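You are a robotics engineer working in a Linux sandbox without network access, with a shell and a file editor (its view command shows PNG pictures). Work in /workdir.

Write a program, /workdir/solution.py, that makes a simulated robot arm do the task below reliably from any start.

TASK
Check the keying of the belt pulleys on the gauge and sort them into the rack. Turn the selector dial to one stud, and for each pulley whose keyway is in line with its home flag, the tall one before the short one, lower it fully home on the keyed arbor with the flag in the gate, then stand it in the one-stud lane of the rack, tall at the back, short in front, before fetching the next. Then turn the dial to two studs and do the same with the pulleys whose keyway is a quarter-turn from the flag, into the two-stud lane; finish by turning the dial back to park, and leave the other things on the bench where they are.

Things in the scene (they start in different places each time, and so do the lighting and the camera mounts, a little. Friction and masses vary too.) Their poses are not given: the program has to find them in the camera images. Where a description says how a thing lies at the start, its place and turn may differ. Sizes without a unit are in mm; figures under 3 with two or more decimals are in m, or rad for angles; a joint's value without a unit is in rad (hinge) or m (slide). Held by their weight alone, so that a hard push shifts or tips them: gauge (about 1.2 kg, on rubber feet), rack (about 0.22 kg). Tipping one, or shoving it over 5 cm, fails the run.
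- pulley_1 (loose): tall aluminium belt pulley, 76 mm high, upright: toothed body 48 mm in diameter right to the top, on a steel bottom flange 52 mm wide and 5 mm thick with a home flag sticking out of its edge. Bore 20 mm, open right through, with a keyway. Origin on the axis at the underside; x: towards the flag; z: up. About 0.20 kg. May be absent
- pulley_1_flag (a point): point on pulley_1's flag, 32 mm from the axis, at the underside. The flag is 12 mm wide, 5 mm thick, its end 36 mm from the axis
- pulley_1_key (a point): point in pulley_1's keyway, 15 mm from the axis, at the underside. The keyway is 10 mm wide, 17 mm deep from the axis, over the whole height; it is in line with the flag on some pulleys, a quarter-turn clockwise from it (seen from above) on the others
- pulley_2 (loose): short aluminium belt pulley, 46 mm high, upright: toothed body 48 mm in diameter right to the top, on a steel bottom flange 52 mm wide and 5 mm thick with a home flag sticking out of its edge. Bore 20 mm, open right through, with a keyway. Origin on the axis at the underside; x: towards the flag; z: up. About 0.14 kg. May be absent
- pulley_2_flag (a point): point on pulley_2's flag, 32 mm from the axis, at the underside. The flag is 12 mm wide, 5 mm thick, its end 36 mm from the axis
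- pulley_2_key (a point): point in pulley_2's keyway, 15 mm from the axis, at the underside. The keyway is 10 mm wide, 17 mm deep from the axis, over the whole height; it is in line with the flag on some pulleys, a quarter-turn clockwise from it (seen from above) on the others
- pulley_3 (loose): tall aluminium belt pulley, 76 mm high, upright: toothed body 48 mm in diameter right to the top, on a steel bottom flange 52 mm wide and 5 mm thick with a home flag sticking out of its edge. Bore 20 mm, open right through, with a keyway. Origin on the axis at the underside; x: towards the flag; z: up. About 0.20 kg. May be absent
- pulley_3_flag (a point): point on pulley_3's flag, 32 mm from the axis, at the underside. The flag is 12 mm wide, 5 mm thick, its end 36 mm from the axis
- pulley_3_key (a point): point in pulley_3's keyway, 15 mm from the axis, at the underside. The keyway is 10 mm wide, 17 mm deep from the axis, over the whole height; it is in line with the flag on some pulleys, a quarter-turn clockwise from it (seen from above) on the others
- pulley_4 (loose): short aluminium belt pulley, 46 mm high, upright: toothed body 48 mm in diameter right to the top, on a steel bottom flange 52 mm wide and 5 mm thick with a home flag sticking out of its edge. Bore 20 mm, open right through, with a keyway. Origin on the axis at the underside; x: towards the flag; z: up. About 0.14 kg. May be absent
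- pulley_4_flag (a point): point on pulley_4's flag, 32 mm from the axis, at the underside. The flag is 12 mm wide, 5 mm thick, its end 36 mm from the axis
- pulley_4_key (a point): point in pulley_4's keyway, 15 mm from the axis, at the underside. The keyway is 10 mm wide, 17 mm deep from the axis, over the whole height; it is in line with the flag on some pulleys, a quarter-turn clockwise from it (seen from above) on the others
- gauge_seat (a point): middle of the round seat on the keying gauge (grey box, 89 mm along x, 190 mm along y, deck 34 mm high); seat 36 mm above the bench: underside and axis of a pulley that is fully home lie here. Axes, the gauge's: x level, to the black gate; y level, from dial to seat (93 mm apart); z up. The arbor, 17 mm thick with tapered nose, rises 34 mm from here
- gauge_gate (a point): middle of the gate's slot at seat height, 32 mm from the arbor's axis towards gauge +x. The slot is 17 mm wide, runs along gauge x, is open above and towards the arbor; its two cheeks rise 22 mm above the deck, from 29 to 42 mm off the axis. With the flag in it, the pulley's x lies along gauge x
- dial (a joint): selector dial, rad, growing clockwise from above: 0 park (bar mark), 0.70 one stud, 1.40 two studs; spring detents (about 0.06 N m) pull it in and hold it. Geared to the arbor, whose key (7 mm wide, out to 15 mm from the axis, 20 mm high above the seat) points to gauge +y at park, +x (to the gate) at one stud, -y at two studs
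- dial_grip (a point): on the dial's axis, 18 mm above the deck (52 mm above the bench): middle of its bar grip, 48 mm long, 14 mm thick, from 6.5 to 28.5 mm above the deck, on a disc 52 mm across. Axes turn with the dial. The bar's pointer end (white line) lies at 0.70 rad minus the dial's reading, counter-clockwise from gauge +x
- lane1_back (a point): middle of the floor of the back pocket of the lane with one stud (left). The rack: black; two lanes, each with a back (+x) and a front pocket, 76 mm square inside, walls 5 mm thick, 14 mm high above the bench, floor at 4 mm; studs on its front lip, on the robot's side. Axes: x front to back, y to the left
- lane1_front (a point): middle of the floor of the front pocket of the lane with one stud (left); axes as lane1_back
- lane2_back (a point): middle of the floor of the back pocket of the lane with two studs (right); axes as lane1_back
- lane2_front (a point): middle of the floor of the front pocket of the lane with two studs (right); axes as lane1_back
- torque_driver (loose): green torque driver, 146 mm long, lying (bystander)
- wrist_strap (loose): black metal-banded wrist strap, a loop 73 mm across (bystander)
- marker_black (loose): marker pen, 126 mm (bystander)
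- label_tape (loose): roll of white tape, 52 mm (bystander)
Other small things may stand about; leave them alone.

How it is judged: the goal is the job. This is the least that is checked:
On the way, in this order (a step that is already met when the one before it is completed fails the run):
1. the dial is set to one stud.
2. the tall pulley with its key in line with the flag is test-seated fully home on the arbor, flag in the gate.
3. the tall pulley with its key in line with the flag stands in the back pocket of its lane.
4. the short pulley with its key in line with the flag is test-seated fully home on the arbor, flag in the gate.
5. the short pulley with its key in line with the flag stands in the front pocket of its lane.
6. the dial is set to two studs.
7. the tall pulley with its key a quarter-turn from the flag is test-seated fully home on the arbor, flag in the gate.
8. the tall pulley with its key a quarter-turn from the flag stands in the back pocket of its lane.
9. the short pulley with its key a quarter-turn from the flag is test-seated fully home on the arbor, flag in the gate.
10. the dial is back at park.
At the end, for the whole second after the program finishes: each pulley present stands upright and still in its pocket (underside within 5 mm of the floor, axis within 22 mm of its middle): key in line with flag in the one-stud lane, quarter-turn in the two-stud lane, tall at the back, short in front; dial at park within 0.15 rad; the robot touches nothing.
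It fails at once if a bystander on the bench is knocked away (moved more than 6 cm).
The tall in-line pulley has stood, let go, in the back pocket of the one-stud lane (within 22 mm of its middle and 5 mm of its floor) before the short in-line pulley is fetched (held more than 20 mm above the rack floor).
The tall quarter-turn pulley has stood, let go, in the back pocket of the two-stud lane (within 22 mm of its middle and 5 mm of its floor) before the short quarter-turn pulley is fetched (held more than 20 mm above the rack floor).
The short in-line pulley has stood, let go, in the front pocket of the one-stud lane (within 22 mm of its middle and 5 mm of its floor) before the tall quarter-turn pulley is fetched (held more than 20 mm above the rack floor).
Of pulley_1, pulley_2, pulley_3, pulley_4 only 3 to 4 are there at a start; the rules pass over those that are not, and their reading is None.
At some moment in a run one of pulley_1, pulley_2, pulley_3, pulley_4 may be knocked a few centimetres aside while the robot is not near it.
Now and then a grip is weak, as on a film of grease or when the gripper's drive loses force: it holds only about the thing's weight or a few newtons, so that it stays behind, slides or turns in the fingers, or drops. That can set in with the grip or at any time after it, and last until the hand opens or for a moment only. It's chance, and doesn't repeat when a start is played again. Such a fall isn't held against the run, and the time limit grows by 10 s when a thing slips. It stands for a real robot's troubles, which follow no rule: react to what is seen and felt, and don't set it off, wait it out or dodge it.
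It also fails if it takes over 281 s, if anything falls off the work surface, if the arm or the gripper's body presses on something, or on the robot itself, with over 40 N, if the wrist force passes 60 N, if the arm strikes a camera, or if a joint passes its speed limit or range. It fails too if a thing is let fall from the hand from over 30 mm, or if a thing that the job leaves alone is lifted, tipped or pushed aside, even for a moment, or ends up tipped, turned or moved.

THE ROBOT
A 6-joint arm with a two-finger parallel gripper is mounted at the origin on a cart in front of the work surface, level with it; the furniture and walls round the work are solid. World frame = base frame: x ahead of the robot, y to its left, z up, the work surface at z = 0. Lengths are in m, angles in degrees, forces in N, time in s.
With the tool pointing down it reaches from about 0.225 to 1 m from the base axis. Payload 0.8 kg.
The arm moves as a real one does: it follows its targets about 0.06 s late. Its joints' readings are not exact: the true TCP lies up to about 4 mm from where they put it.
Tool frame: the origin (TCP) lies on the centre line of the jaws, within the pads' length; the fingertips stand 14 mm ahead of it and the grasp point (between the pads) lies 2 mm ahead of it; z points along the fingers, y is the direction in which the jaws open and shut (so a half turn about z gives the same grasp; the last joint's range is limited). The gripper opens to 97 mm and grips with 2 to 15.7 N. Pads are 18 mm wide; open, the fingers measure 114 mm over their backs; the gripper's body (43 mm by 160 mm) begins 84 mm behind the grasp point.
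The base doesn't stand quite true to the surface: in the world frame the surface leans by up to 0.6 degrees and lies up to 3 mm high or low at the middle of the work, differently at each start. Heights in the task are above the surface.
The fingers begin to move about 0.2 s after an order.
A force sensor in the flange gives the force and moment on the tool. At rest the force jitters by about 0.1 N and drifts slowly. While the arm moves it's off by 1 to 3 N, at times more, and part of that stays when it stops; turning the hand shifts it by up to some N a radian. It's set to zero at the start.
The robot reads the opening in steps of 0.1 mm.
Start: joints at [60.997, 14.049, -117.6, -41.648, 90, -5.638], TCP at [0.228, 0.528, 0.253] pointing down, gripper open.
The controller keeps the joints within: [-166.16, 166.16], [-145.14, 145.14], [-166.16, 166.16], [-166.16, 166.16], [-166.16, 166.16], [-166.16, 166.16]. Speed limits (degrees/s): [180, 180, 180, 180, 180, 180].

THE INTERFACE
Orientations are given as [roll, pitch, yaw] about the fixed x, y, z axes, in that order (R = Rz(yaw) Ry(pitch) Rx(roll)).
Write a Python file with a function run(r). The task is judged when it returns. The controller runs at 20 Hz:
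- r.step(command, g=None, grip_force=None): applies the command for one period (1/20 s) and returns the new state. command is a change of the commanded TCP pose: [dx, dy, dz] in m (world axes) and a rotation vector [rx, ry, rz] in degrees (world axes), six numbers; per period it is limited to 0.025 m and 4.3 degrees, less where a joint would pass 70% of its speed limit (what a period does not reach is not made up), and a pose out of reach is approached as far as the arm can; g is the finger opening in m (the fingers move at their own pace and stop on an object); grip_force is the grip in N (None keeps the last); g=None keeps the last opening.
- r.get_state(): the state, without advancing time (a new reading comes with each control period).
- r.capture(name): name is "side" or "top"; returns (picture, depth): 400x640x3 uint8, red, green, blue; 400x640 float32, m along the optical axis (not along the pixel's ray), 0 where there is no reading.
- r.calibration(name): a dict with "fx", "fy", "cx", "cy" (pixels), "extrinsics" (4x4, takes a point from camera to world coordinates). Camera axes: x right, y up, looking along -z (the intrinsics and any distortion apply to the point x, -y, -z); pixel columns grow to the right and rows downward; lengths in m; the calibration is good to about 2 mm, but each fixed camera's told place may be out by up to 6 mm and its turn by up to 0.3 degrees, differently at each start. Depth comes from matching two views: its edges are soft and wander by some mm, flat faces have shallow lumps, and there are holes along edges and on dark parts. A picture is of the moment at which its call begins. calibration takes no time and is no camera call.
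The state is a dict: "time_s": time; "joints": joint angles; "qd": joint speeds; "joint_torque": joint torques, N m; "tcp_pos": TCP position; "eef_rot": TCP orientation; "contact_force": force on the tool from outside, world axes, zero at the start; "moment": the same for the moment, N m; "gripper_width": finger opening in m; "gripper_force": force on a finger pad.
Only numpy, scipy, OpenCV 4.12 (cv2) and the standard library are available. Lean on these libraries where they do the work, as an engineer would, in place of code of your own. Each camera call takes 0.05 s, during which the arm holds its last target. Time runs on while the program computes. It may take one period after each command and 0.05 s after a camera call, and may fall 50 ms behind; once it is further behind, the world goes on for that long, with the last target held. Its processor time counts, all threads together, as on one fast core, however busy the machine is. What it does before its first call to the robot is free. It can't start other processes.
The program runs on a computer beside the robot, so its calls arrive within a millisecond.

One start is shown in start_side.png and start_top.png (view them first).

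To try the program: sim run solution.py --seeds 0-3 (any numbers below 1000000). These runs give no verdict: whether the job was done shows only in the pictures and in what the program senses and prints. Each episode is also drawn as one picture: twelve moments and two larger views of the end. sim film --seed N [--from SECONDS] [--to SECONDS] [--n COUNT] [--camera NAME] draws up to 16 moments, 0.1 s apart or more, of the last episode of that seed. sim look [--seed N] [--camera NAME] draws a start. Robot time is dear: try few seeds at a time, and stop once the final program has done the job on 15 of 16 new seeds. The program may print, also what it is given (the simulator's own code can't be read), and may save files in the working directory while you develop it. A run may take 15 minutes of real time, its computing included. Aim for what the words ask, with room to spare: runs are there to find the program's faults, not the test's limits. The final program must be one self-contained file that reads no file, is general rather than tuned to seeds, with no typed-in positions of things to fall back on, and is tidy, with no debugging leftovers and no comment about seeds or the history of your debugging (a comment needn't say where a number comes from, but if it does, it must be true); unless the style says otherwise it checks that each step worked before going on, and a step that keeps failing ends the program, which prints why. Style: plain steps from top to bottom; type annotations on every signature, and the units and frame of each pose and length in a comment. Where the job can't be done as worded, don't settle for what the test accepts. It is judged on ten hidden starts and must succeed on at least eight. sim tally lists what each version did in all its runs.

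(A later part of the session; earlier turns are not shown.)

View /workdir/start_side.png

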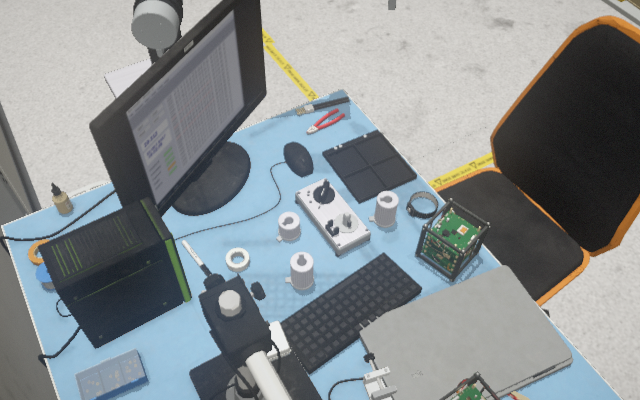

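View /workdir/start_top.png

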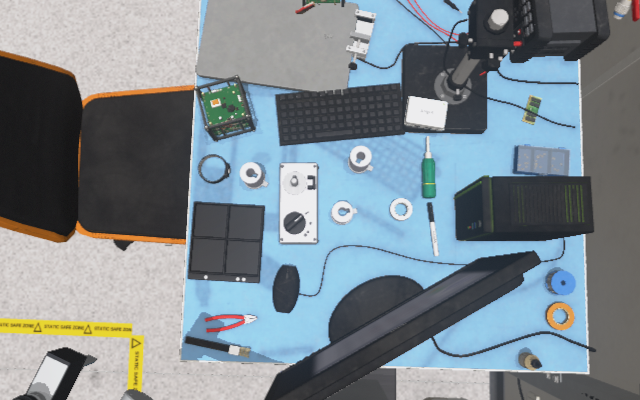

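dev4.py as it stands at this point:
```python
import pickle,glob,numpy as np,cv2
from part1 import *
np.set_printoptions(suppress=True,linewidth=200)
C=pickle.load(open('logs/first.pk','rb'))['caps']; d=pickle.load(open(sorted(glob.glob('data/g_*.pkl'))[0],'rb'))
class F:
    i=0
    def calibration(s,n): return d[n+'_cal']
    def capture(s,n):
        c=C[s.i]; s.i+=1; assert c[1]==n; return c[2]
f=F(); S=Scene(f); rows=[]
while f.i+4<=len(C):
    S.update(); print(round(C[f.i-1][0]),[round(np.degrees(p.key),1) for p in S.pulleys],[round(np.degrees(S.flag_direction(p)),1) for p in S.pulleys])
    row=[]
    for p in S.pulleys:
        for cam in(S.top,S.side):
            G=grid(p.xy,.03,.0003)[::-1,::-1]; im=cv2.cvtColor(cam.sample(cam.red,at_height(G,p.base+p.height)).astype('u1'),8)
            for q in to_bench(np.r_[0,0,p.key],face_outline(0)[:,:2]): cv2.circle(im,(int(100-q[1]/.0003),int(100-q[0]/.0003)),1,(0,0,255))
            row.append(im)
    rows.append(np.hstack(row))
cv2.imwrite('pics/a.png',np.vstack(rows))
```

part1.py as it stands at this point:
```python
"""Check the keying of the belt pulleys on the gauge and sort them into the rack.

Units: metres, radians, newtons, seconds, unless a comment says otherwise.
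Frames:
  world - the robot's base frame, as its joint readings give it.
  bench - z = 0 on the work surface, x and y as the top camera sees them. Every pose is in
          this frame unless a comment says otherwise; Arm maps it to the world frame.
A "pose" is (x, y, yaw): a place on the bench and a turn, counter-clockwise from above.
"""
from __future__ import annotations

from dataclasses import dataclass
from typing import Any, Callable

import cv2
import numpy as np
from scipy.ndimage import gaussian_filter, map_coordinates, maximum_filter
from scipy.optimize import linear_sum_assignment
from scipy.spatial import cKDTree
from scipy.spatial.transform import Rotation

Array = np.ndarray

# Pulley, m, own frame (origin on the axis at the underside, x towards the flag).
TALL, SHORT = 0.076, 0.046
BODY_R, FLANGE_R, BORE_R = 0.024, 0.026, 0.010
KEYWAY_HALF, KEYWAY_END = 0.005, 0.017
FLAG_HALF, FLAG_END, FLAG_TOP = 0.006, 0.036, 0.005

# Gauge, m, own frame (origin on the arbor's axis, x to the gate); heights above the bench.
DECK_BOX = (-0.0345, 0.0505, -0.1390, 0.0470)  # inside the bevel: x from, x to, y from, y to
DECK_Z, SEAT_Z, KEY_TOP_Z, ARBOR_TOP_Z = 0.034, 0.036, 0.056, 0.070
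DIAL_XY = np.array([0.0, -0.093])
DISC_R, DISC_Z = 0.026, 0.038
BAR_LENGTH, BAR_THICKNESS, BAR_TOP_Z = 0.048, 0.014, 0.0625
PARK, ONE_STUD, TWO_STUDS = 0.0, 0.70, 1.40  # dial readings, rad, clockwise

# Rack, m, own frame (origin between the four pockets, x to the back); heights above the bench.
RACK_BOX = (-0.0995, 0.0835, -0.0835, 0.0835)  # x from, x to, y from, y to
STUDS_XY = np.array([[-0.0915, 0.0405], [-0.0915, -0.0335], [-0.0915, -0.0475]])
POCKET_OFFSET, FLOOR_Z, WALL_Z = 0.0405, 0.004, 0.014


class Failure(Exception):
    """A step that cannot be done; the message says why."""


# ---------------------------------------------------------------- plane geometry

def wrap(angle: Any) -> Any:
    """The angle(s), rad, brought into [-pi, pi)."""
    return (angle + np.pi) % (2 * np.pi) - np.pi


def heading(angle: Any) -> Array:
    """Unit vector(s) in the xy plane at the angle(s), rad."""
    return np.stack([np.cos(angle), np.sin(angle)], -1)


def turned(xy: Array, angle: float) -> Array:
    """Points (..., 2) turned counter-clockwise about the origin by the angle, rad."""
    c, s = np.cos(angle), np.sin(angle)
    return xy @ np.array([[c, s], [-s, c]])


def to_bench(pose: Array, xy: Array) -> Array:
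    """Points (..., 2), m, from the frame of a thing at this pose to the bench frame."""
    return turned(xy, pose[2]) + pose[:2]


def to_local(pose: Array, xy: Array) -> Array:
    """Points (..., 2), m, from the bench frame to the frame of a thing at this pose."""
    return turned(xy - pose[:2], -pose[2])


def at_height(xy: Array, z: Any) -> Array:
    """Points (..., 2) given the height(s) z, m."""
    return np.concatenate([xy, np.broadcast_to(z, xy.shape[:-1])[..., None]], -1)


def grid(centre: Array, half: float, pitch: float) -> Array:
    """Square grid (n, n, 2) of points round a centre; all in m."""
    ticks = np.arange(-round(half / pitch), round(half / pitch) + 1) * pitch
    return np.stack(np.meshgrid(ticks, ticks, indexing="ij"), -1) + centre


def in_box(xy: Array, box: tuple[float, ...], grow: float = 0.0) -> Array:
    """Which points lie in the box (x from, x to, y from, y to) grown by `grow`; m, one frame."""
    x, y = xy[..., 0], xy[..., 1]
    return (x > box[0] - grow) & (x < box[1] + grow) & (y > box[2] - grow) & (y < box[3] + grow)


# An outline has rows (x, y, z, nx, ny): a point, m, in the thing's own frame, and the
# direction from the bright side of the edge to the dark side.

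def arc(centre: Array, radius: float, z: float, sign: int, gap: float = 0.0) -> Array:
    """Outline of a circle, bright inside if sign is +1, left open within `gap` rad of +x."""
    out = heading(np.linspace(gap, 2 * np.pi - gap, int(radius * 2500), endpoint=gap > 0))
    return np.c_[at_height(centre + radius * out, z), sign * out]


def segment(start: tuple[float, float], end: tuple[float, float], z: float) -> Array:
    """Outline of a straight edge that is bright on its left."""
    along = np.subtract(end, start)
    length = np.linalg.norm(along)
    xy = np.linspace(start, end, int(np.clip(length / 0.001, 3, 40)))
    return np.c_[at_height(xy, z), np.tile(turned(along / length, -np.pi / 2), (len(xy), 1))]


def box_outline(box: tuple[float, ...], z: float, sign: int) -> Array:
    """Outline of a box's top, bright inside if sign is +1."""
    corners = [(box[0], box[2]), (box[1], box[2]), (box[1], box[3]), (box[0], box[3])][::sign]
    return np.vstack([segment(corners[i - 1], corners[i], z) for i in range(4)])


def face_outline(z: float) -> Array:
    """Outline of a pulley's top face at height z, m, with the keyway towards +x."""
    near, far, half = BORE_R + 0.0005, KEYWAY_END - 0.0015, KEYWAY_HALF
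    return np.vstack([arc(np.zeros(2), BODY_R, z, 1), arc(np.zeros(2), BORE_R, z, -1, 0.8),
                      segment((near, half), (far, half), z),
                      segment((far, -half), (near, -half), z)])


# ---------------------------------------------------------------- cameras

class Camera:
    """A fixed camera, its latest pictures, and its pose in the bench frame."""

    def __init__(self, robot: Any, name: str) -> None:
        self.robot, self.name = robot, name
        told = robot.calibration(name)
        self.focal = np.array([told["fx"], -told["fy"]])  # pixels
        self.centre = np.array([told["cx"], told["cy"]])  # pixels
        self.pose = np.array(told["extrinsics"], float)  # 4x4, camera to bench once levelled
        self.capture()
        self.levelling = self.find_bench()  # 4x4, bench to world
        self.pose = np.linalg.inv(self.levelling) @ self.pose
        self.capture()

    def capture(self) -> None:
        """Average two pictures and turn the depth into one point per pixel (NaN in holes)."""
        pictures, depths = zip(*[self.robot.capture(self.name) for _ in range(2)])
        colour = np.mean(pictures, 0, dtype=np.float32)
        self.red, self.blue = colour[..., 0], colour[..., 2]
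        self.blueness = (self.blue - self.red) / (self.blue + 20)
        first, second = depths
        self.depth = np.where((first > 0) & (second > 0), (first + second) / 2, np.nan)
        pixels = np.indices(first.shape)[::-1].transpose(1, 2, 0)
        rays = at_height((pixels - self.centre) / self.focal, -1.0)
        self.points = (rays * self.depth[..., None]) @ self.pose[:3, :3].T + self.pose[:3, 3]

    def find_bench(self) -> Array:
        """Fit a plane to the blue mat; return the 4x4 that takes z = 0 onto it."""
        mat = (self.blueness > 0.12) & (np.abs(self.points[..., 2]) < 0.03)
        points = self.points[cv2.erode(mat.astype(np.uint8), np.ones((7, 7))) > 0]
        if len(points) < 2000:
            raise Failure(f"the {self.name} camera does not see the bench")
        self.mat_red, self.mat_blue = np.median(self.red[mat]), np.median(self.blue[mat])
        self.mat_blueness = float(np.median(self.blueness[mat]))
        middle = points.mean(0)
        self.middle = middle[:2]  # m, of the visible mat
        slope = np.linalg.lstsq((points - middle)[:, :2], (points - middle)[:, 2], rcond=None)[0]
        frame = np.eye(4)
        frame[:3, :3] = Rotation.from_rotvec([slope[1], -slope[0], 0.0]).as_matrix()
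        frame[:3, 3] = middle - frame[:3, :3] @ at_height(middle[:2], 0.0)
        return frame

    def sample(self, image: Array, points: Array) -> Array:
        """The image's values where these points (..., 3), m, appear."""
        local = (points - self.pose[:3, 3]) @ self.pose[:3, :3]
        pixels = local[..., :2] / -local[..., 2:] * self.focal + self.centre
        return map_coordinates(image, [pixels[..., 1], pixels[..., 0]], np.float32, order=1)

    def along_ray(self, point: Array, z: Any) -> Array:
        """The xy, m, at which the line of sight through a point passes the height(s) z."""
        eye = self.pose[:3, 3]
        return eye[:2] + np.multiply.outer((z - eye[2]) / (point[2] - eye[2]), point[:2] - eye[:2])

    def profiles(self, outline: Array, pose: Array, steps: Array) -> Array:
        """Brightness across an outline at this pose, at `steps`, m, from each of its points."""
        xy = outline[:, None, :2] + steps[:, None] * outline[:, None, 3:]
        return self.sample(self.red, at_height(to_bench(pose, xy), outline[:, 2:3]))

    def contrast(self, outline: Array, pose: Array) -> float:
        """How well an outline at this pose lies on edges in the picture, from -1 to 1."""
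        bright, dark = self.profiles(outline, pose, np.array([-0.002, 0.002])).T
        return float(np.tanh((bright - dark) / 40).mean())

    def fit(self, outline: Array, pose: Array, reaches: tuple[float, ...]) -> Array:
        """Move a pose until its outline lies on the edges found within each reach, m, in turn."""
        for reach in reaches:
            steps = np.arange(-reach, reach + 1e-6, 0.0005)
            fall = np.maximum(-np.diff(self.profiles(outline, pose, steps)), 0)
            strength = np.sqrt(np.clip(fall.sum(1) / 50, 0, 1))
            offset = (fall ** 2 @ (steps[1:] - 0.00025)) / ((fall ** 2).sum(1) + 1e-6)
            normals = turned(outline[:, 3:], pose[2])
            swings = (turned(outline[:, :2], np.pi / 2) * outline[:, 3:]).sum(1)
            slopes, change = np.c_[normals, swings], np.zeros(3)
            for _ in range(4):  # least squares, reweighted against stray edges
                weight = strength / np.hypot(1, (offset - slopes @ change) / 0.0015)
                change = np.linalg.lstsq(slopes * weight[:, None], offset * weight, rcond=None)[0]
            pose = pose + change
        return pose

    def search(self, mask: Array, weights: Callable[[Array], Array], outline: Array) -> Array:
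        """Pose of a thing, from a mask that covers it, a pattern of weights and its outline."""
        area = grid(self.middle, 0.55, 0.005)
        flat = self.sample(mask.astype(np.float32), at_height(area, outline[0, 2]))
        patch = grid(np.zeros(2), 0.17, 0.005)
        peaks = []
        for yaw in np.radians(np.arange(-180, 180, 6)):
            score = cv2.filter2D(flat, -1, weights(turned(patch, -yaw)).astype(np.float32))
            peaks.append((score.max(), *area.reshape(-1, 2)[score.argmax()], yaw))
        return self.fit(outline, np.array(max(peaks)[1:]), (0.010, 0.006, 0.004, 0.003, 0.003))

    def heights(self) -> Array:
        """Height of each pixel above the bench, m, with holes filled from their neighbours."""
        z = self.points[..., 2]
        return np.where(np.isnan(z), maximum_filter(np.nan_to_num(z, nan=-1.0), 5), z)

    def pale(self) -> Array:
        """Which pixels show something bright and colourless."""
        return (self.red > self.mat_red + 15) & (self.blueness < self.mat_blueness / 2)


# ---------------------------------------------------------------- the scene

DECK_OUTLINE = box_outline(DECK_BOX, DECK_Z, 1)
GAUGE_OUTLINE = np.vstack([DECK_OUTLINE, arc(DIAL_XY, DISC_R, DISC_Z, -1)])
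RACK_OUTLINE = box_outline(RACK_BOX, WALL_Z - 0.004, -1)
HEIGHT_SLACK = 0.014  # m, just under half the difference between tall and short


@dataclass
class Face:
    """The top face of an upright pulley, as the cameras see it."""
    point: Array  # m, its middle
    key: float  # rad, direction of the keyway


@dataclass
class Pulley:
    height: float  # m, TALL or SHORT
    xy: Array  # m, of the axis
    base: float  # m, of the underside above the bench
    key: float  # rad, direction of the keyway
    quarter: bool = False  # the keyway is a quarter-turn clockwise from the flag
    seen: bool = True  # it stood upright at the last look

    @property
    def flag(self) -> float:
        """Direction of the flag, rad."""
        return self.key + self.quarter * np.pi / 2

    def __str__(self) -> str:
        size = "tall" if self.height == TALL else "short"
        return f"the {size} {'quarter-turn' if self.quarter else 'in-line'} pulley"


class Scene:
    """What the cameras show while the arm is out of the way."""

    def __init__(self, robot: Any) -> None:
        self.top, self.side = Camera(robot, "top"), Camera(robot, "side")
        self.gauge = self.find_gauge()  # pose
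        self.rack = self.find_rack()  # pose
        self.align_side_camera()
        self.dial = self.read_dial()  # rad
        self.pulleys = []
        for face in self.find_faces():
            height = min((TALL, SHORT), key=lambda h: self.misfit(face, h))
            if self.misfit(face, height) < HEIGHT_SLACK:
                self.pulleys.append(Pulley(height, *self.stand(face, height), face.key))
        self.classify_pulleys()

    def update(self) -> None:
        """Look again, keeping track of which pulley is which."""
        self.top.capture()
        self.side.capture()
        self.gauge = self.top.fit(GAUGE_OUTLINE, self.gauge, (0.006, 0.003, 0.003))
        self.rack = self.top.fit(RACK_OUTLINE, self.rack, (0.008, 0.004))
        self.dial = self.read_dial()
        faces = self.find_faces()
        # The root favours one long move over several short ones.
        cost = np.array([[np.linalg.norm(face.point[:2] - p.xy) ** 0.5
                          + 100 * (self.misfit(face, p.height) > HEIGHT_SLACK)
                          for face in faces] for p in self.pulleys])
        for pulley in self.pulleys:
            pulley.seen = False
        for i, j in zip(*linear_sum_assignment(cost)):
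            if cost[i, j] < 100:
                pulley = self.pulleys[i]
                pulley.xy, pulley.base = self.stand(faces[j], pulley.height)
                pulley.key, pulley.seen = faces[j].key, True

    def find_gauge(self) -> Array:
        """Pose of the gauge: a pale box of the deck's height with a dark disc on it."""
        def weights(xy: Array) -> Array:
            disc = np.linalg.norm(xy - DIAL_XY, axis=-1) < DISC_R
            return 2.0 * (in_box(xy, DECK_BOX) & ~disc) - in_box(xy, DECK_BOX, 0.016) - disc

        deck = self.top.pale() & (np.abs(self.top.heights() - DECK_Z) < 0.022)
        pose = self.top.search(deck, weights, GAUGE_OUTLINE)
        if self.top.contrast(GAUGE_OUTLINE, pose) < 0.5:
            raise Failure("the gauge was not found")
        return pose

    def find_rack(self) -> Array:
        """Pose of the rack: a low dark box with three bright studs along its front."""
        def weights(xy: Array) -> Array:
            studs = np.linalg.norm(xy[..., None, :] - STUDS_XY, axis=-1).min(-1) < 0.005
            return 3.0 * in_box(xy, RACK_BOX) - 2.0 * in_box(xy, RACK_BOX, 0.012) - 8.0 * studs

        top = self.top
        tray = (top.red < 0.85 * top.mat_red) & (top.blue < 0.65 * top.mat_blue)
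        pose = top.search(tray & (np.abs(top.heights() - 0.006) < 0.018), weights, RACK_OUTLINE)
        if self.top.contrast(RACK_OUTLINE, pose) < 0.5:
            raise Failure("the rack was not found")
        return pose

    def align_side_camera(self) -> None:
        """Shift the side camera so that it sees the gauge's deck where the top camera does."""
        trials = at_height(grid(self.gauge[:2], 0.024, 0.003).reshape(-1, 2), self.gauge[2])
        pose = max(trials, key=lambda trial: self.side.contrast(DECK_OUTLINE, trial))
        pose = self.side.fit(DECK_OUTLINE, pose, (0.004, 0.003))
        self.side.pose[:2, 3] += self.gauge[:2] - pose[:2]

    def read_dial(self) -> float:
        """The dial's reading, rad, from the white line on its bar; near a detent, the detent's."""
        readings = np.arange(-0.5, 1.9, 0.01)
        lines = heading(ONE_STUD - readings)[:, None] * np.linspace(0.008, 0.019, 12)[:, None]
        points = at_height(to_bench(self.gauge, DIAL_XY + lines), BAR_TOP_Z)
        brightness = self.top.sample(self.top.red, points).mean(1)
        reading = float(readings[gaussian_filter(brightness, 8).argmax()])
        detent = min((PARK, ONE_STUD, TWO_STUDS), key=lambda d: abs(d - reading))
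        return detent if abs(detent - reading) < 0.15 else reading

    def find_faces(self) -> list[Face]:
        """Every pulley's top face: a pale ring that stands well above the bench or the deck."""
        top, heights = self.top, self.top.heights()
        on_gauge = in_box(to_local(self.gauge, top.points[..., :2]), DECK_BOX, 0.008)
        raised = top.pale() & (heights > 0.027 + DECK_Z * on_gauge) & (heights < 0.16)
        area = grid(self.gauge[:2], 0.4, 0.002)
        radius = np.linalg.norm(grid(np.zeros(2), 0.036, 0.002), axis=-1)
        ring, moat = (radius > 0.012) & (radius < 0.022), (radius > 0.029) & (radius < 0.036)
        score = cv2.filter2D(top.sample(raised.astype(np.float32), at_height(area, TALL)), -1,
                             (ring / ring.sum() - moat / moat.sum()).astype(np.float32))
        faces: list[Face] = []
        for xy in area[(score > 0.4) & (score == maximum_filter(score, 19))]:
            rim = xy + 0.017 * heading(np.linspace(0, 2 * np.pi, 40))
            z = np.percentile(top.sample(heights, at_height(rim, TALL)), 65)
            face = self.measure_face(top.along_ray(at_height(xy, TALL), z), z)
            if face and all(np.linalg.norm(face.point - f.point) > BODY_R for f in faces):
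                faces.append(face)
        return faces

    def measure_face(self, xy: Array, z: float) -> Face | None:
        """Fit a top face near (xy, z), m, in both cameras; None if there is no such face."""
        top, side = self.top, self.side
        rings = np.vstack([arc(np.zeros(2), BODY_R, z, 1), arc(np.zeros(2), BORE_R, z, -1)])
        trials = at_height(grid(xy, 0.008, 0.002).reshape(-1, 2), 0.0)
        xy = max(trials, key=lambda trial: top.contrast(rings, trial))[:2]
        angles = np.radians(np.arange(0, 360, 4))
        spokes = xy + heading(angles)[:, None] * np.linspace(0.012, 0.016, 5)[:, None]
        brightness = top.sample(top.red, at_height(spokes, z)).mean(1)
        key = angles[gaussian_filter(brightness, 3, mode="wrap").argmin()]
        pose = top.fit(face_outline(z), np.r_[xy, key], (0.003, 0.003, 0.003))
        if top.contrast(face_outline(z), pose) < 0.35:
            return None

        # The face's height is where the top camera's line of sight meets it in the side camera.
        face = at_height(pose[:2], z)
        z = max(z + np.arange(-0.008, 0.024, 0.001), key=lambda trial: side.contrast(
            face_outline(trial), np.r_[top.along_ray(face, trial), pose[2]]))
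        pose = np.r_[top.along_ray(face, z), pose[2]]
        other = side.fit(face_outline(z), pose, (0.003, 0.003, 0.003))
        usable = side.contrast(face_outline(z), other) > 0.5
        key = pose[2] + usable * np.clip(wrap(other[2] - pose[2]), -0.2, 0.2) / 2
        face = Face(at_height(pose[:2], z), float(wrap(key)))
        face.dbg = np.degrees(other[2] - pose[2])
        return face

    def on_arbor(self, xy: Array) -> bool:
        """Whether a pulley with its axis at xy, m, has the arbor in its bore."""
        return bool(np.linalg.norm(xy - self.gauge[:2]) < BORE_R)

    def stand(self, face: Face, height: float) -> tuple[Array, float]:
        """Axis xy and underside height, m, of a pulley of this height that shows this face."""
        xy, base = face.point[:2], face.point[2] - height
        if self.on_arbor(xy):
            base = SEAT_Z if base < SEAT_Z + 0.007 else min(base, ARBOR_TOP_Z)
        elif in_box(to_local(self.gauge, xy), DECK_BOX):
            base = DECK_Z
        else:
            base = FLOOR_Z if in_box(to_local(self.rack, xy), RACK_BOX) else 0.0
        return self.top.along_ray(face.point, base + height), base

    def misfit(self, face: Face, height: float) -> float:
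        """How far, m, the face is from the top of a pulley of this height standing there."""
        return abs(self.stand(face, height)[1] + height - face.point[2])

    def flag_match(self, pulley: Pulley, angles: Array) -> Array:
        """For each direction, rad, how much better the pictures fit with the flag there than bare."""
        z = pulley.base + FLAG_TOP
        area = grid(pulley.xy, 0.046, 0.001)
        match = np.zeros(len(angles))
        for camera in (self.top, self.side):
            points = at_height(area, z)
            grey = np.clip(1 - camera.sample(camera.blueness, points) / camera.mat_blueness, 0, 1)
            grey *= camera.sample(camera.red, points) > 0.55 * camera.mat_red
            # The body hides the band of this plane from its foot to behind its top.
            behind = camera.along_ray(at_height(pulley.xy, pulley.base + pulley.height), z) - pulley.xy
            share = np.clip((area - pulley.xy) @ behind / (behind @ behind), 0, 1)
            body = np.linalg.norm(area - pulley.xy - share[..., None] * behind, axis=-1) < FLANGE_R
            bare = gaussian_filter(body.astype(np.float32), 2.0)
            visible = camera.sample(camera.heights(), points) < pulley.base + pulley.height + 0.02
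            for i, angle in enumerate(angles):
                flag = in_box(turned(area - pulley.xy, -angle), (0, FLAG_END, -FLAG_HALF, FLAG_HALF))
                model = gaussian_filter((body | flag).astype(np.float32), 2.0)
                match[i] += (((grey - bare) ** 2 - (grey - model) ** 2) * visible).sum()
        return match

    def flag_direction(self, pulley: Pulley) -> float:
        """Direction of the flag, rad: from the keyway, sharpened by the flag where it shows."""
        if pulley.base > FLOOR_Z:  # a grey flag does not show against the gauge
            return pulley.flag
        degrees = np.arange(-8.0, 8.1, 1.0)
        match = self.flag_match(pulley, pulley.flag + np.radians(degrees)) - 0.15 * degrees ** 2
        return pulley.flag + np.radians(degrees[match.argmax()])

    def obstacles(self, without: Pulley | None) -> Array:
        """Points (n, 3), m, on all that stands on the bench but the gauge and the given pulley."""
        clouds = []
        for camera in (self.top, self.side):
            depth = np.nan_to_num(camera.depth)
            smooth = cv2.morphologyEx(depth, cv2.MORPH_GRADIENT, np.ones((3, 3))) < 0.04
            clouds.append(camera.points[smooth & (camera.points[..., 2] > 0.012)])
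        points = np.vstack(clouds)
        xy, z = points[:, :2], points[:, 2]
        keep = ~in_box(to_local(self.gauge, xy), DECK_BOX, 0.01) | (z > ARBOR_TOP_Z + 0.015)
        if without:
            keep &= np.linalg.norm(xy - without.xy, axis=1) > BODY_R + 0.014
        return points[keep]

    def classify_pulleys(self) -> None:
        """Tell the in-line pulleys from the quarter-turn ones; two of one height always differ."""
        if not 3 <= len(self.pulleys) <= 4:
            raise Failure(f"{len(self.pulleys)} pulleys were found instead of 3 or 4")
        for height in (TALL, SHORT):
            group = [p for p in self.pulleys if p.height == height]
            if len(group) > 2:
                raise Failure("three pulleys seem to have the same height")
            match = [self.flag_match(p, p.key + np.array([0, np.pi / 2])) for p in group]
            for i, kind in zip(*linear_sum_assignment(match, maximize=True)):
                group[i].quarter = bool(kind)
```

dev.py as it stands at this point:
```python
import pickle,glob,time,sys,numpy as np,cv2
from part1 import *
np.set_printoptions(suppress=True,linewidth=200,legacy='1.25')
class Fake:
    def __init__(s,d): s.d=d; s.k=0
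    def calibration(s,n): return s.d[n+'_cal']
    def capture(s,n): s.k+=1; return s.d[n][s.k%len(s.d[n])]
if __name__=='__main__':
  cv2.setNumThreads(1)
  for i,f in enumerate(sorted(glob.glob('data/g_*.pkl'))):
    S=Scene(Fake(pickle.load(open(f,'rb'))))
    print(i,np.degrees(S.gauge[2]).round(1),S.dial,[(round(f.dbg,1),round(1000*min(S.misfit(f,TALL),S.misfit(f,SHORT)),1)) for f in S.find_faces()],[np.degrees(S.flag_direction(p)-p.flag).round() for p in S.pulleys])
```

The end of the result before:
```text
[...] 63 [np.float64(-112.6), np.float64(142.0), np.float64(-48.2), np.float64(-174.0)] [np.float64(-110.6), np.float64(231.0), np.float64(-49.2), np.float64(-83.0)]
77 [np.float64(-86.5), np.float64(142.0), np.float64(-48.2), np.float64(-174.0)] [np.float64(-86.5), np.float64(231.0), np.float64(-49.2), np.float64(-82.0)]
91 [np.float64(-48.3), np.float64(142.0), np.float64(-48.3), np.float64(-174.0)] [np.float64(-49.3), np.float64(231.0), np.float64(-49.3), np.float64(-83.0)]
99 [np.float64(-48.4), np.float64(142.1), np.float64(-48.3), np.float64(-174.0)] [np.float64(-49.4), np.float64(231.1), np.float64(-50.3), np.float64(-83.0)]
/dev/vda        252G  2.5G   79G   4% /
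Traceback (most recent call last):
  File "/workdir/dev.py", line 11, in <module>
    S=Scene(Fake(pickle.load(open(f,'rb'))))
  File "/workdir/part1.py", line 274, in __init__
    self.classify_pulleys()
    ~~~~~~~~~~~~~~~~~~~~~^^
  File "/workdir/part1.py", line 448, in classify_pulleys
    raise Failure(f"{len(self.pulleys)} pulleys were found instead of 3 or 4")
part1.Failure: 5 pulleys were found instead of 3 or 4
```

```bash
cd /workdir; export OPENBLAS_NUM_THREADS=1; cat > dev5.py <<'E'
from dev import *
import part1
part1.Scene.classify_pulleys=lambda s:None
for i,f in enumerate(sorted(glob.glob('data/g_*.pkl'))):
    S=Scene(Fake(pickle.load(open(f,'rb'))))
    for f in S.find_faces():
        c=[round(c.contrast(face_outline(f.point[2]),np.r_[f.point[:2],f.key]),2) for c in(S.top,S.side)]
        if c[0]<.85 or c[1]<.7: print(i,f.point.round(3),c,S.misfit(f,TALL),S.misfit(f,SHORT))
E
python3 dev5.py
```

```text
9 [ 1.075 -0.02   0.048] [0.34, 0.1] 0.02788600338995456 0.0021139966100454377
```

```bash
cd /workdir; export OPENBLAS_NUM_THREADS=1; python3 - <<'E'
s=open('part1.py').read()
a=s.index("        if top.contrast(face_outline(z), pose) < 0.35:"); b=s.index("        face = Face(at_height")
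s=s[:a]+'''        top_contrast = top.contrast(face_outline(z), pose)

        # The face's height is where the top camera's line of sight meets it in the side camera.
        first = at_height(pose[:2], z)

        def agreement(trial: float) -> float:
            seen = side.contrast(face_outline(trial), np.r_[top.along_ray(first, trial), pose[2]])
            return seen - ((trial - first[2]) / 0.03) ** 2

        z = max(z + np.arange(-0.016, 0.016, 0.001), key=agreement)
        pose = np.r_[top.along_ray(first, z), pose[2]]
        other = side.fit(face_outline(z), pose, (0.003, 0.003, 0.003))
        side_contrast = side.contrast(face_outline(z), other)
        if top_contrast < 0.3 or top_contrast + max(side_contrast, 0) < 0.75:
            return None
        key = pose[2] + (side_contrast > 0.5) * np.clip(wrap(other[2] - pose[2]), -0.2, 0.2) / 2
'''+s[b:]
s=s.replace("face.dbg = np.degrees(other[2] - pose[2])","face.dbg = (round(top_contrast, 2), round(side_contrast, 2))")
s=s.replace("z = np.percentile(top.sample(heights, at_height(rim, TALL)), 65)","z = np.percentile(top.sample(heights, at_height(rim, TALL)), 65) + RIM_READS_LOW")
s=s.replace("HEIGHT_SLACK = 0.014","RIM_READS_LOW = 0.008  # m: the depth's soft edges put a narrow rim about this much too low\nHEIGHT_SLACK = 0.014")
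open('part1.py','w').write(s)
E
sed -i 's/round(f.dbg,1)/f.dbg/' dev.py; python3 dev.py | cut -c1-170; sed -i 's/S.update(); print.*/S.update(); print([(f.dbg,f.point.round(3)[2]) for f in S.find_faces()])/' dev4.py; python3 dev4.py
cat part1.py part2.py tail.py > devsol.py; time sim run devsol.py --seeds 4,6
```

```text
0 -89.1 0.0 [((0.93, 0.92), 0.4), ((0.95, 0.93), 1.1), ((0.96, 0.94), 0.8), ((0.96, 0.93), 0.7)] [2.0, 0.0, 2.0, 1.0]
1 -86.0 0.0 [((0.95, 0.87), 1.0), ((0.97, 0.86), 1.3), ((0.95, 0.84), 1.4), ((0.97, 0.88), 0.7)] [-1.0, 0.0, 1.0, -1.0]
2 -89.2 0.0 [((0.92, 0.9), 0.9), ((0.97, 0.92), 0.4), ((0.96, 0.94), 1.0), ((0.95, 0.91), 0.8)] [-1.0, 0.0, -1.0, 0.0]
3 -91.9 0.0 [((0.95, 0.92), 0.6), ((0.96, 0.91), 0.7), ((0.95, 0.91), 0.4), ((0.97, 0.94), 0.0)] [2.0, 0.0, 0.0, 2.0]
4 -88.6 0.0 [((0.9, 0.92), 0.4), ((0.94, 0.92), 2.1), ((0.96, 0.92), 0.7), ((0.91, 0.9), 1.9)] [2.0, 0.0, 0.0, 2.0]
5 -94.3 0.0 [((0.89, 0.93), 0.0), ((0.95, 0.94), 1.6), ((0.95, 0.94), 0.2), ((0.97, 0.93), 0.7)] [1.0, 0.0, 0.0, 0.0]
6 -94.2 0.0 [((0.91, 0.93), 2.6), ((0.92, 0.94), 2.5), ((0.97, 0.93), 1.2)] [0.0, 0.0, 0.0]
7 -90.9 0.0 [((0.98, 0.94), 2.4), ((0.97, 0.93), 1.2), ((0.99, 0.96), 3.3), ((0.98, 0.94), 3.0)] [-2.0, 0.0, 0.0, -1.0]
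8 -87.7 0.0 [((0.95, 0.91), 0.7), ((0.93, 0.91), 1.8), ((0.94, 0.92), 0.4), ((0.94, 0.91), 0.1)] [1.0, -1.0, 0.0, 1.0]
9 -88.4 0.0 [((0.9, 0.91), 0.7), ((0.9, 0.89), 0.3), ((0.95, 0.89), 1.4), ((0.93, 0.91), 1.1)] [1.0, 0.0, 1.0, 0.0]
10 -87.4 0.0 [((0.9, 0.83), 0.1), ((0.94, 0.86), 1.4), ((0.97, 0.87), 1.5), ((0.94, 0.79), 1.5)] [2.0, 1.0, 2.0, 2.0]
11 -94.2 0.0 [((0.94, 0.79), 0.0), ((0.97, 0.86), 0.9), ((0.97, 0.79), 0.3)] [1.0, 0.0, 1.0]
12 -92.4 0.0 [((0.93, 0.92), 0.0), ((0.96, 0.92), 1.2), ((0.98, 0.95), 0.2), ((0.95, 0.92), 0.7)] [1.0, 1.0, 0.0, 1.0]
13 -93.5 0.0 [((0.93, 0.95), 0.8), ((0.91, 0.95), 1.9), ((0.92, 0.95), 0.9), ((0.93, 0.79), 0.6)] [2.0, 0.0, 1.0, 0.0]
[((0.92, 0.92), np.float64(0.046)), ((0.94, 0.93), np.float64(0.047)), ((0.95, 0.94), np.float64(0.075)), ((0.96, 0.93), np.float64(0.076))]
[((0.92, 0.92), np.float64(0.046)), ((0.94, 0.93), np.float64(0.047)), ((0.95, 0.94), np.float64(0.075)), ((0.96, 0.93), np.float64(0.075))]
[((0.92, 0.92), np.float64(0.045)), ((0.94, 0.93), np.float64(0.047)), ((0.62, 0.84), np.float64(0.112)), ((0.96, 0.93), np.float64(0.075))]
[((0.98, 0.83), np.float64(0.081)), ((0.92, 0.92), np.float64(0.046)), ((0.94, 0.93), np.float64(0.047)), ((0.96, 0.93), np.float64(0.075))]
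[((0.98, 0.83), np.float64(0.081)), ((0.94, 0.93), np.float64(0.047)), ((0.64, 0.75), np.float64(0.082)), ((0.96, 0.93), np.float64(0.075))]
[((0.98, 0.89), np.float64(0.052)), ((0.98, 0.83), np.float64(0.082)), ((0.94, 0.93), np.float64(0.047)), ((0.96, 0.93), np.float64(0.075))]
[((0.98, 0.89), np.float64(0.051)), ((0.98, 0.83), np.float64(0.082)), ((0.94, 0.93), np.float64(0.048)), ((0.96, 0.93), np.float64(0.075))]
seed 4: ran (142.29 s, 4.59 s of it while the program computed)
  peaks (forces smoothed over 0.04 s; joint_speed as a share of its limit): {'wrist_N': 12.85, 'joint_speed': 0.6}
  printed:
    /workdir/logs/r_1799230485947
    Done: every pulley is tested and racked, and the dial is at park.
    wall 661
seed 6: ran (127.92 s, 3.72 s of it while the program computed)
  peaks (forces smoothed over 0.04 s; joint_speed as a share of its limit): {'wrist_N': 12.51, 'joint_speed': 0.55}
  printed:
    /workdir/logs/r_1799230485845
    Done: every pulley is tested and racked, and the dial is at park.
    wall 719
seed 4 drawn, picture: /workdir/pics/film_19_4.png
seed 6 drawn, picture: /workdir/pics/film_19_6.png
2 run

real	12m25.394s
user	0m0.061s
sys	0m0.024s
```

```bash
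cd /workdir; for d in logs/r_*; do cut -c1-250 $d/msg.txt | sed 's/array//g'; echo; done; cat > wall.py <<'E'
import pickle,glob,numpy as np,sys
for d in sorted(glob.glob('logs/r_*'))[-2:]:
    L=pickle.load(open(d+'/log.pk','rb')); w=np.diff([s['wall'] for s in L]); t=np.array([s['time_s'] for s in L])[1:]
    print(' '.join(f"{k}:{np.median(w[(t>=k)&(t<k+1)]):.2f}" for k in range(3,int(t[-1])) if ((t>=k)&(t<k+1)).any()))
E
python3 wall.py
```

View /workdir/pics/film_19_6.png

```text
   1.6 [  52] plan 1.0 [(([0.534, 0.148, 0.06 ]), 36, 10)]
   6.0 [  67] probe 1.89 5.7
   6.5 [  69] probe 0.08 5.16
   7.5 [  73] plan 0.71 [(([0.534, 0.148, 0.06 ]), -54, -20)]
  11.5 [  88] probe 1.35 -5.98
  12.1 [  90] probe 0.34 -5.76
  15.6 [ 103] calibrated [-3.2  1.9 -2.2]
  15.9 [ 104] plan 0.71 [(([0.534, 0.148, 0.06 ]), -54, -20), (([0.534, 0.148, 0.06 ]), -94, -20)]
  19.9 [ 120] twist 0.013938 [ 1.2 -3.   4.6]
  24.2 [ 144] look dial 0.7 gauge [626.8 141.4 -94.2] [('short qua', ([ 0.5733, -0.0138]), 0.0, 0, True), ('short in-', ([ 0.6936, -0.0734]), 0.0, 27, True), ('tall in-l', ([0.7163, 0.073 ]), 0.0, 36, True)]
  24.2 [ 145] plan 1.0 [(([0.716, 0.073, 0.06 ]), 0, 0), (([0.627, 0.141, 0.096]), -35, 0)]
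  28.5 [ 166] grip 0.047773 [-0.1 -0.4 -0.2]
  32.9 [ 293] look dial 0.7 gauge [626.8 141.4 -94.2] [('short qua', ([ 0.5733, -0.0138]), 0.0, 0, True), ('short in-', ([ 0.6936, -0.0734]), 0.0, 27, True), ('tall in-l', ([0.7165, 0.0727]), 0.0, 33, True)]
  32.9 [ 293] plan 1.0 [(([0.717, 0.073, 0.06 ]), 0, 0), (([0.627, 0.141, 0.096]), -33, 0)]
  37.3 [ 313] grip 0.047571 [-0.2  0.1  0.1]
  41.8 [ 327] press [0.3 0.3 0.4] 0.0 [-0.9  0.2  7.7] 0.047571
  45.0 [ 345] look dial 0.7 gauge [626.8 141.4 -94.2] [('short qua', ([ 0.5733, -0.0138]), 0.0, 0, True), ('short in-', ([ 0.6936, -0.0734]), 0.0, 27, True), ('tall in-l', ([0.6274, 0.1428]), 0.036, 0, True)]
  45.0 [ 346] plan 1.0 [(([0.627, 0.143, 0.096]), 0, 0), (([0.549, 0.34 , 0.064]), -44, 0)]
  48.8 [ 373] grip 0.047975000000000004 [-0.1  0.6 -0.1]
  53.2 [ 415] set down [ 0.7  1.  13.4] [-2.9 -1.1 14.1] 0.047874
  56.2 [ 431] look dial 0.7 gauge [626.8 141.4 -94.2] [('short qua', ([ 0.5733, -0.0138]), 0.0, 0, True), ('short in-', ([ 0.6936, -0.0734]), 0.0, 27, True), ('tall in-l', ([0.5494, 0.3417]), 0.004, -42, True)]
  56.3 [ 431] plan 1.0 [(([ 0.694, -0.073,  0.038]), 15, 5), (([0.627, 0.141, 0.074]), -12, 5)]
  61.2 [ 449] grip 0.04848 [ 0.1  0.4 -0.3]
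  66.5 [ 470] press [0.4 0.3 0.5] 0.0 [-1.8  0.1  8.6] 0.04848
  69.6 [ 488] look dial 0.7 gauge [626.8 141.4 -94.2] [('short qua', ([ 0.5733, -0.0138]), 0.0, 0, True), ('short in-', ([0.6271, 0.1427]), 0.036, 0, True), ('tall in-l', ([0.5494, 0.3417]), 0.004, -42, True)]
  69.7 [ 489] plan 1.0 [(([0.627, 0.143, 0.074]), 0, 0), (([0.468, 0.344, 0.042]), -44, 0)]
  73.6 [ 510] grip 0.048278 [-0.2  0.3  0.2]
  79.3 [ 529] set down [0.2 0.3 0.1] [-2.  -1.7  9.2] 0.048278
  82.5 [ 546] look dial 0.7 gauge [626.8 141.4 -94.2] [('short qua', ([ 0.5733, -0.0138]), 0.0, 0, True), ('short in-', ([0.4677, 0.3452]), 0.004, -45, True), ('tall in-l', ([0.5494, 0.3417]), 0.004, -41, True)]
  82.5 [ 547] plan 1.0 [(([0.534, 0.148, 0.06 ]), 86, 10), (([0.534, 0.148, 0.06 ]), 46, 10)]
  88.0 [ 566] twist 0.013938 [ 3.3  0.1 10. ]
  91.1 [ 582] look dial 1.4 gauge [626.8 141.4 -94.2] [('short qua', ([ 0.5733, -0.0138]), 0.0, 0, True), ('short in-', ([0.4677, 0.3452]), 0.004, -45, True), ('tall in-l', ([0.5494, 0.3417]), 0.004, -42, True)]
  91.2 [ 583] plan 1.0 [(([ 0.573, -0.014,  0.038]), 15, 20), (([0.627, 0.141, 0.074]), 15, 20)]
  95.8 [ 602] grip 0.048783 [ 0.  -0.3 -0.6]
 100.7 [ 617] press [-0.  -0.1 -0. ] 0.0 [-2.4 -0.1  7.3] 0.048783
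 103.8 [ 630] look dial 1.4 gauge [626.8 141.4 -94.2] [('short qua', ([0.6272, 0.1421]), 0.036, -1, True), ('short in-', ([0.4677, 0.3452]), 0.004, -45, True), ('tall in-l', ([0.5494, 0.3417]), 0.004, -41, True)]
 103.8 [ 631] plan 1.0 [(([0.627, 0.142, 0.074]), 0, 5), (([0.464, 0.263, 0.042]), -42, 5)]
 107.8 [ 644] grip 0.048177 [ 0.4 -0.3 -0.2]
 112.9 [ 667] set down [0.5 0.2 0.1] [-2.2 -0.8  9.6] 0.048177
 116.1 [ 682] look dial 1.4 gauge [626.8 141.4 -94.2] [('short qua', ([0.4646, 0.264 ]), 0.004, -42, True), ('short in-', ([0.4677, 0.3452]), 0.004, -45, True), ('tall in-l', ([0.5494, 0.3417]), 0.004, -42, True)]
 116.1 [ 682] plan 0.9 [(([0.534, 0.148, 0.06 ]), 46, 20), (([0.534, 0.148, 0.06 ]), 126, 20)]
 122.6 [ 700] twist 0.013938 [-6.4 -0.5 -7.7]
 126.6 [ 719] look dial 0.0 gauge [624.6 142.3 -94.7] [('short qua', ([0.4646, 0.264 ]), 0.004, -41, True), ('short in-', ([0.4677, 0.3452]), 0.004, -45, True), ('tall in-l', ([0.5494, 0.3417]), 0.004, -41, True)]

   2.0 [  54] plan 1.0 [(([0.573, 0.136, 0.06 ]), 41, 0)]
   6.3 [  69] probe -0.02 -0.02
   7.3 [  73] plan 1.0 [(([0.573, 0.136, 0.06 ]), -49, 0)]
  11.1 [  87] probe 0.04 2.44
  13.9 [  98] calibrated [ 0.1 -0.3  2.1]
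  14.2 [  99] plan 1.0 [(([0.573, 0.136, 0.06 ]), -49, 0), (([0.573, 0.136, 0.06 ]), -89, 0)]
  17.7 [ 112] twist 0.013938 [8.2 0.8 0.6]
  21.9 [ 137] look dial 0.7 gauge [664.3 138.5 -89.1] [('tall quar', ([0.567 , 0.0179]), 0.0, 7, True), ('short qua', ([0.6459, 0.2769]), 0.0, 27, True), ('tall in-l', ([ 0.6833, -0.0565]), 0.0, -33, True), ('short in-', ([0.6922,
  21.9 [ 137] plan 1.0 [(([ 0.683, -0.057,  0.06 ]), -30, 0), (([0.664, 0.139, 0.096]), 2, 0)]
  26.7 [ 155] grip 0.047874 [-0.4  0.5  1.1]
  31.8 [ 179] press [-0.6 -0.3 -0.2] 0.0 [-2.9  0.3  7.1] 0.047874
  34.9 [ 198] look dial 0.7 gauge [664.3 138.5 -89.1] [('tall quar', ([0.567 , 0.0179]), 0.0, 7, True), ('short qua', ([0.6459, 0.2769]), 0.0, 27, True), ('tall in-l', ([0.6644, 0.1392]), 0.036, 1, True), ('short in-', ([0.6922, 0
  35.0 [ 199] plan 1.0 [(([0.664, 0.139, 0.096]), -30, 0), (([0.543, 0.344, 0.064]), 12, 0)]
  38.9 [ 216] grip 0.047571 [0.3 0.3 1.3]
  44.3 [ 235] set down [ 0.5  0.8 -0.9] [-2.4 -0.7  7.9] 0.047571
  46.9 [ 251] look dial 0.7 gauge [664.3 138.5 -89.1] [('tall quar', ([0.567 , 0.0179]), 0.0, 7, True), ('short qua', ([0.6459, 0.2769]), 0.0, 27, True), ('tall in-l', ([0.5452, 0.3474]), 0.004, 43, True), ('short in-', ([0.6922, 
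  47.0 [ 252] plan 1.0 [(([0.692, 0.03 , 0.038]), 0, 0), (([0.664, 0.139, 0.074]), -39, 0)]
  51.6 [ 272] grip 0.048581 [ 0.6  0.2 -0.6]
  56.2 [ 288] press [-0.2  0.2 -0.2] 0.0 [-2.   1.3  5.6] 0.048581
  59.3 [ 302] look dial 0.7 gauge [664.3 138.5 -89.1] [('tall quar', ([0.567 , 0.0179]), 0.0, 7, True), ('short qua', ([0.6459, 0.2769]), 0.0, 27, True), ('tall in-l', ([0.5452, 0.3474]), 0.004, 43, True), ('short in-', ([0.6643, 
  59.4 [ 303] plan 1.0 [(([0.664, 0.138, 0.074]), -30, 0), (([0.462, 0.345, 0.042]), 15, 0)]
  63.4 [ 323] grip 0.047773 [0.  1.2 0. ]
  69.2 [ 363] set down [0.  0.4 1.3] [-1.5 -0.9  6.8] 0.047369
  71.8 [ 379] look dial 0.7 gauge [664.3 138.5 -89.1] [('tall quar', ([0.567 , 0.0179]), 0.0, 7, True), ('short qua', ([0.6459, 0.2769]), 0.0, 27, True), ('tall in-l', ([0.5452, 0.3474]), 0.004, 43, True), ('short in-', ([0.4635, 
  71.8 [ 380] plan 1.0 [(([0.571, 0.137, 0.06 ]), 91, 0), (([0.571, 0.137, 0.06 ]), 51, 0)]
  77.3 [ 401] twist 0.013938 [ 2.   1.  -3.2]
  80.7 [ 420] look dial 1.4 gauge [661.1 138.6 -89. ] [('tall quar', ([0.567 , 0.0179]), 0.0, 7, True), ('short qua', ([0.6459, 0.2769]), 0.0, 27, True), ('tall in-l', ([0.5452, 0.3474]), 0.004, 43, True), ('short in-', ([0.4636, 
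  80.9 [ 421] plan 1.0 [(([0.567, 0.018, 0.06 ]), 15, 15), (([0.661, 0.139, 0.096]), 6, 15)]
  85.3 [ 434] grip 0.04848 [-0.   0.1 -0.8]
  90.1 [ 453] press [-0.6  0.1 -0.2] 0.0 [-3.1 -1.1  6.2] 0.04848
  93.2 [ 471] look dial 1.4 gauge [661.1 138.6 -89. ] [('tall quar', ([0.6608, 0.1405]), 0.036, -2, True), ('short qua', ([0.6459, 0.2769]), 0.0, 27, True), ('tall in-l', ([0.5452, 0.3474]), 0.004, 43, True), ('short in-', ([0.463
  93.3 [ 471] plan 1.0 [(([0.661, 0.14 , 0.096]), -30, 0), (([0.541, 0.262, 0.064]), 14, 0)]
  97.2 [ 484] grip 0.047874 [-0.2 -0.1  0.8]
 102.1 [ 505] set down [ 0.5  0.2 -0.8] [-1.4 -0.4  5.9] 0.047874
 105.0 [ 521] look dial 1.4 gauge [661.1 138.6 -89. ] [('tall quar', ([0.5435, 0.2662]), 0.004, 42, True), ('short qua', ([0.6459, 0.2769]), 0.0, 27, True), ('tall in-l', ([0.5452, 0.3474]), 0.004, 43, True), ('short in-', ([0.463
 105.0 [ 522] plan 1.0 [(([0.646, 0.277, 0.038]), 0, 0), (([0.661, 0.139, 0.074]), -27, 0)]
 108.9 [ 533] grip 0.047874 [-0.1 -0.1 -0.3]
 113.6 [ 553] press [-0.1  0.1 -0.1] 0.0 [-1.  -0.2  5.1] 0.047874
 116.8 [ 570] look dial 1.4 gauge [661.1 138.6 -89. ] [('tall quar', ([0.5435, 0.2662]), 0.004, 42, True), ('short qua', ([0.6609, 0.139 ]), 0.036, 1, True), ('tall in-l', ([0.5452, 0.3474]), 0.004, 43, True), ('short in-', ([0.46
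 116.8 [ 571] plan 1.0 [(([0.661, 0.139, 0.074]), 0, 0), (([0.463, 0.264, 0.042]), -48, 0)]
 120.8 [ 588] grip 0.048076 [ 0.1 -0.2 -0.3]
 126.4 [ 604] set down [ 0.2  0.3 -0.8] [-2.1 -1.6 10.7] 0.048076
 129.6 [ 620] look dial 1.4 gauge [661.1 138.6 -89. ] [('tall quar', ([0.5435, 0.2662]), 0.004, 42, True), ('short qua', ([0.4639, 0.2651]), 0.004, -47, True), ('tall in-l', ([0.5452, 0.3475]), 0.004, 43, True), ('short in-', ([0.
 129.6 [ 620] plan 1.0 [(([0.568, 0.137, 0.06 ]), -129, 0), (([0.568, 0.137, 0.06 ]), -49, 0)]
 137.8 [ 645] twist 0.013938 [-1.7  2.3 -5.6]
 140.9 [ 660] look dial 0.0 gauge [658.6 139.4 -89.3] [('tall quar', ([0.5435, 0.2662]), 0.004, 43, True), ('short qua', ([0.4639, 0.2651]), 0.004, -46, True), ('tall in-l', ([0.5452, 0.3475]), 0.004, 43, True), ('short in-', ([0.

3:0.17 4:0.16 5:0.20 6:0.20 7:0.19 8:0.17 9:0.20 10:0.20 11:0.18 12:0.18 13:0.21 14:0.17 15:0.18 16:0.19 17:0.17 18:0.19 19:0.20 20:0.20 21:0.19 22:0.19 23:0.16 24:0.18 25:0.18 26:0.21 27:0.21 28:0.26 29:0.15 30:0.21 31:0.13 32:0.16 33:0.12 34:0.13 35:0.20 36:0.21 37:0.22 38:0.13 39:0.13 40:0.13 41:0.13 42:0.14 43:0.23 44:0.23 45:0.14 46:0.24 47:0.18 48:0.24 49:0.25 50:0.22 51:0.21 52:0.20 53:0.13 54:0.15 55:0.21 56:0.12 57:0.13 58:0.11 59:0.11 60:0.13 61:0.22 62:0.22 63:0.22 64:0.18 65:0.21 66:0.22 67:0.22 68:0.22 69:0.22 70:0.22 71:0.18 72:0.23 73:0.16 74:0.15 75:0.12 76:0.21 77:0.19 78:0.16 79:0.14 80:0.16 81:0.11 82:0.22 83:0.18 84:0.21 85:0.13 86:0.22 87:0.13 88:0.20 89:0.18 90:0.11 91:0.19 92:0.13 93:0.21 94:0.13 95:0.14 96:0.22 97:0.13 98:0.14 99:0.13 100:0.13 101:0.11 102:0.11 103:0.14 104:0.13 105:0.20 106:0.20 107:0.15 108:0.13 109:0.16 110:0.19 111:0.22 112:0.21 113:0.11 114:0.12 115:0.12 116:0.11 117:0.19 118:0.14 119:0.13 120:0.11 121:0.11 122:0.11 123:0.11 124:0.18 125:0.21
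3:0.15 4:0.16 5:0.17 6:0.20 7:0.18 8:0.15 9:0.20 10:0.21 11:0.22 12:0.18 13:0.22 14:0.15 15:0.18 16:0.21 17:0.20 18:0.19 19:0.17 20:0.21 21:0.20 22:0.16 23:0.17 24:0.20 25:0.20 26:0.19 27:0.20 28:0.21 29:0.20 30:0.14 31:0.16 32:0.22 33:0.22 34:0.23 35:0.15 36:0.18 37:0.14 38:0.17 39:0.16 40:0.24 41:0.13 42:0.14 43:0.14 44:0.23 45:0.19 46:0.21 47:0.21 48:0.22 49:0.12 50:0.12 51:0.18 52:0.15 53:0.21 54:0.16 55:0.18 56:0.13 57:0.12 58:0.13 59:0.18 60:0.22 61:0.22 62:0.13 63:0.26 64:0.23 65:0.23 66:0.21 67:0.22 68:0.18 69:0.14 70:0.16 71:0.19 72:0.16 73:0.14 74:0.22 75:0.22 76:0.23 77:0.23 78:0.21 79:0.12 80:0.22 81:0.20 82:0.17 83:0.12 84:0.12 85:0.14 86:0.22 87:0.16 88:0.18 89:0.24 90:0.13 91:0.19 92:0.22 93:0.23 94:0.19 95:0.13 96:0.13 97:0.13 98:0.21 99:0.20 100:0.21 101:0.19 102:0.12 103:0.15 104:0.12 105:0.13 106:0.13 107:0.13 108:0.13 109:0.21 110:0.11 111:0.19 112:0.17 113:0.22 114:0.12 115:0.12 116:0.12 117:0.21 118:0.12 119:0.12 120:0.13 121:0.12 122:0.12 123:0.12 124:0.13 125:0.22 126:0.12 127:0.14 128:0.19 129:0.15 130:0.12 131:0.20 132:0.11 133:0.17 134:0.12 135:0.12 136:0.20 137:0.13 138:0.11 139:0.12
```

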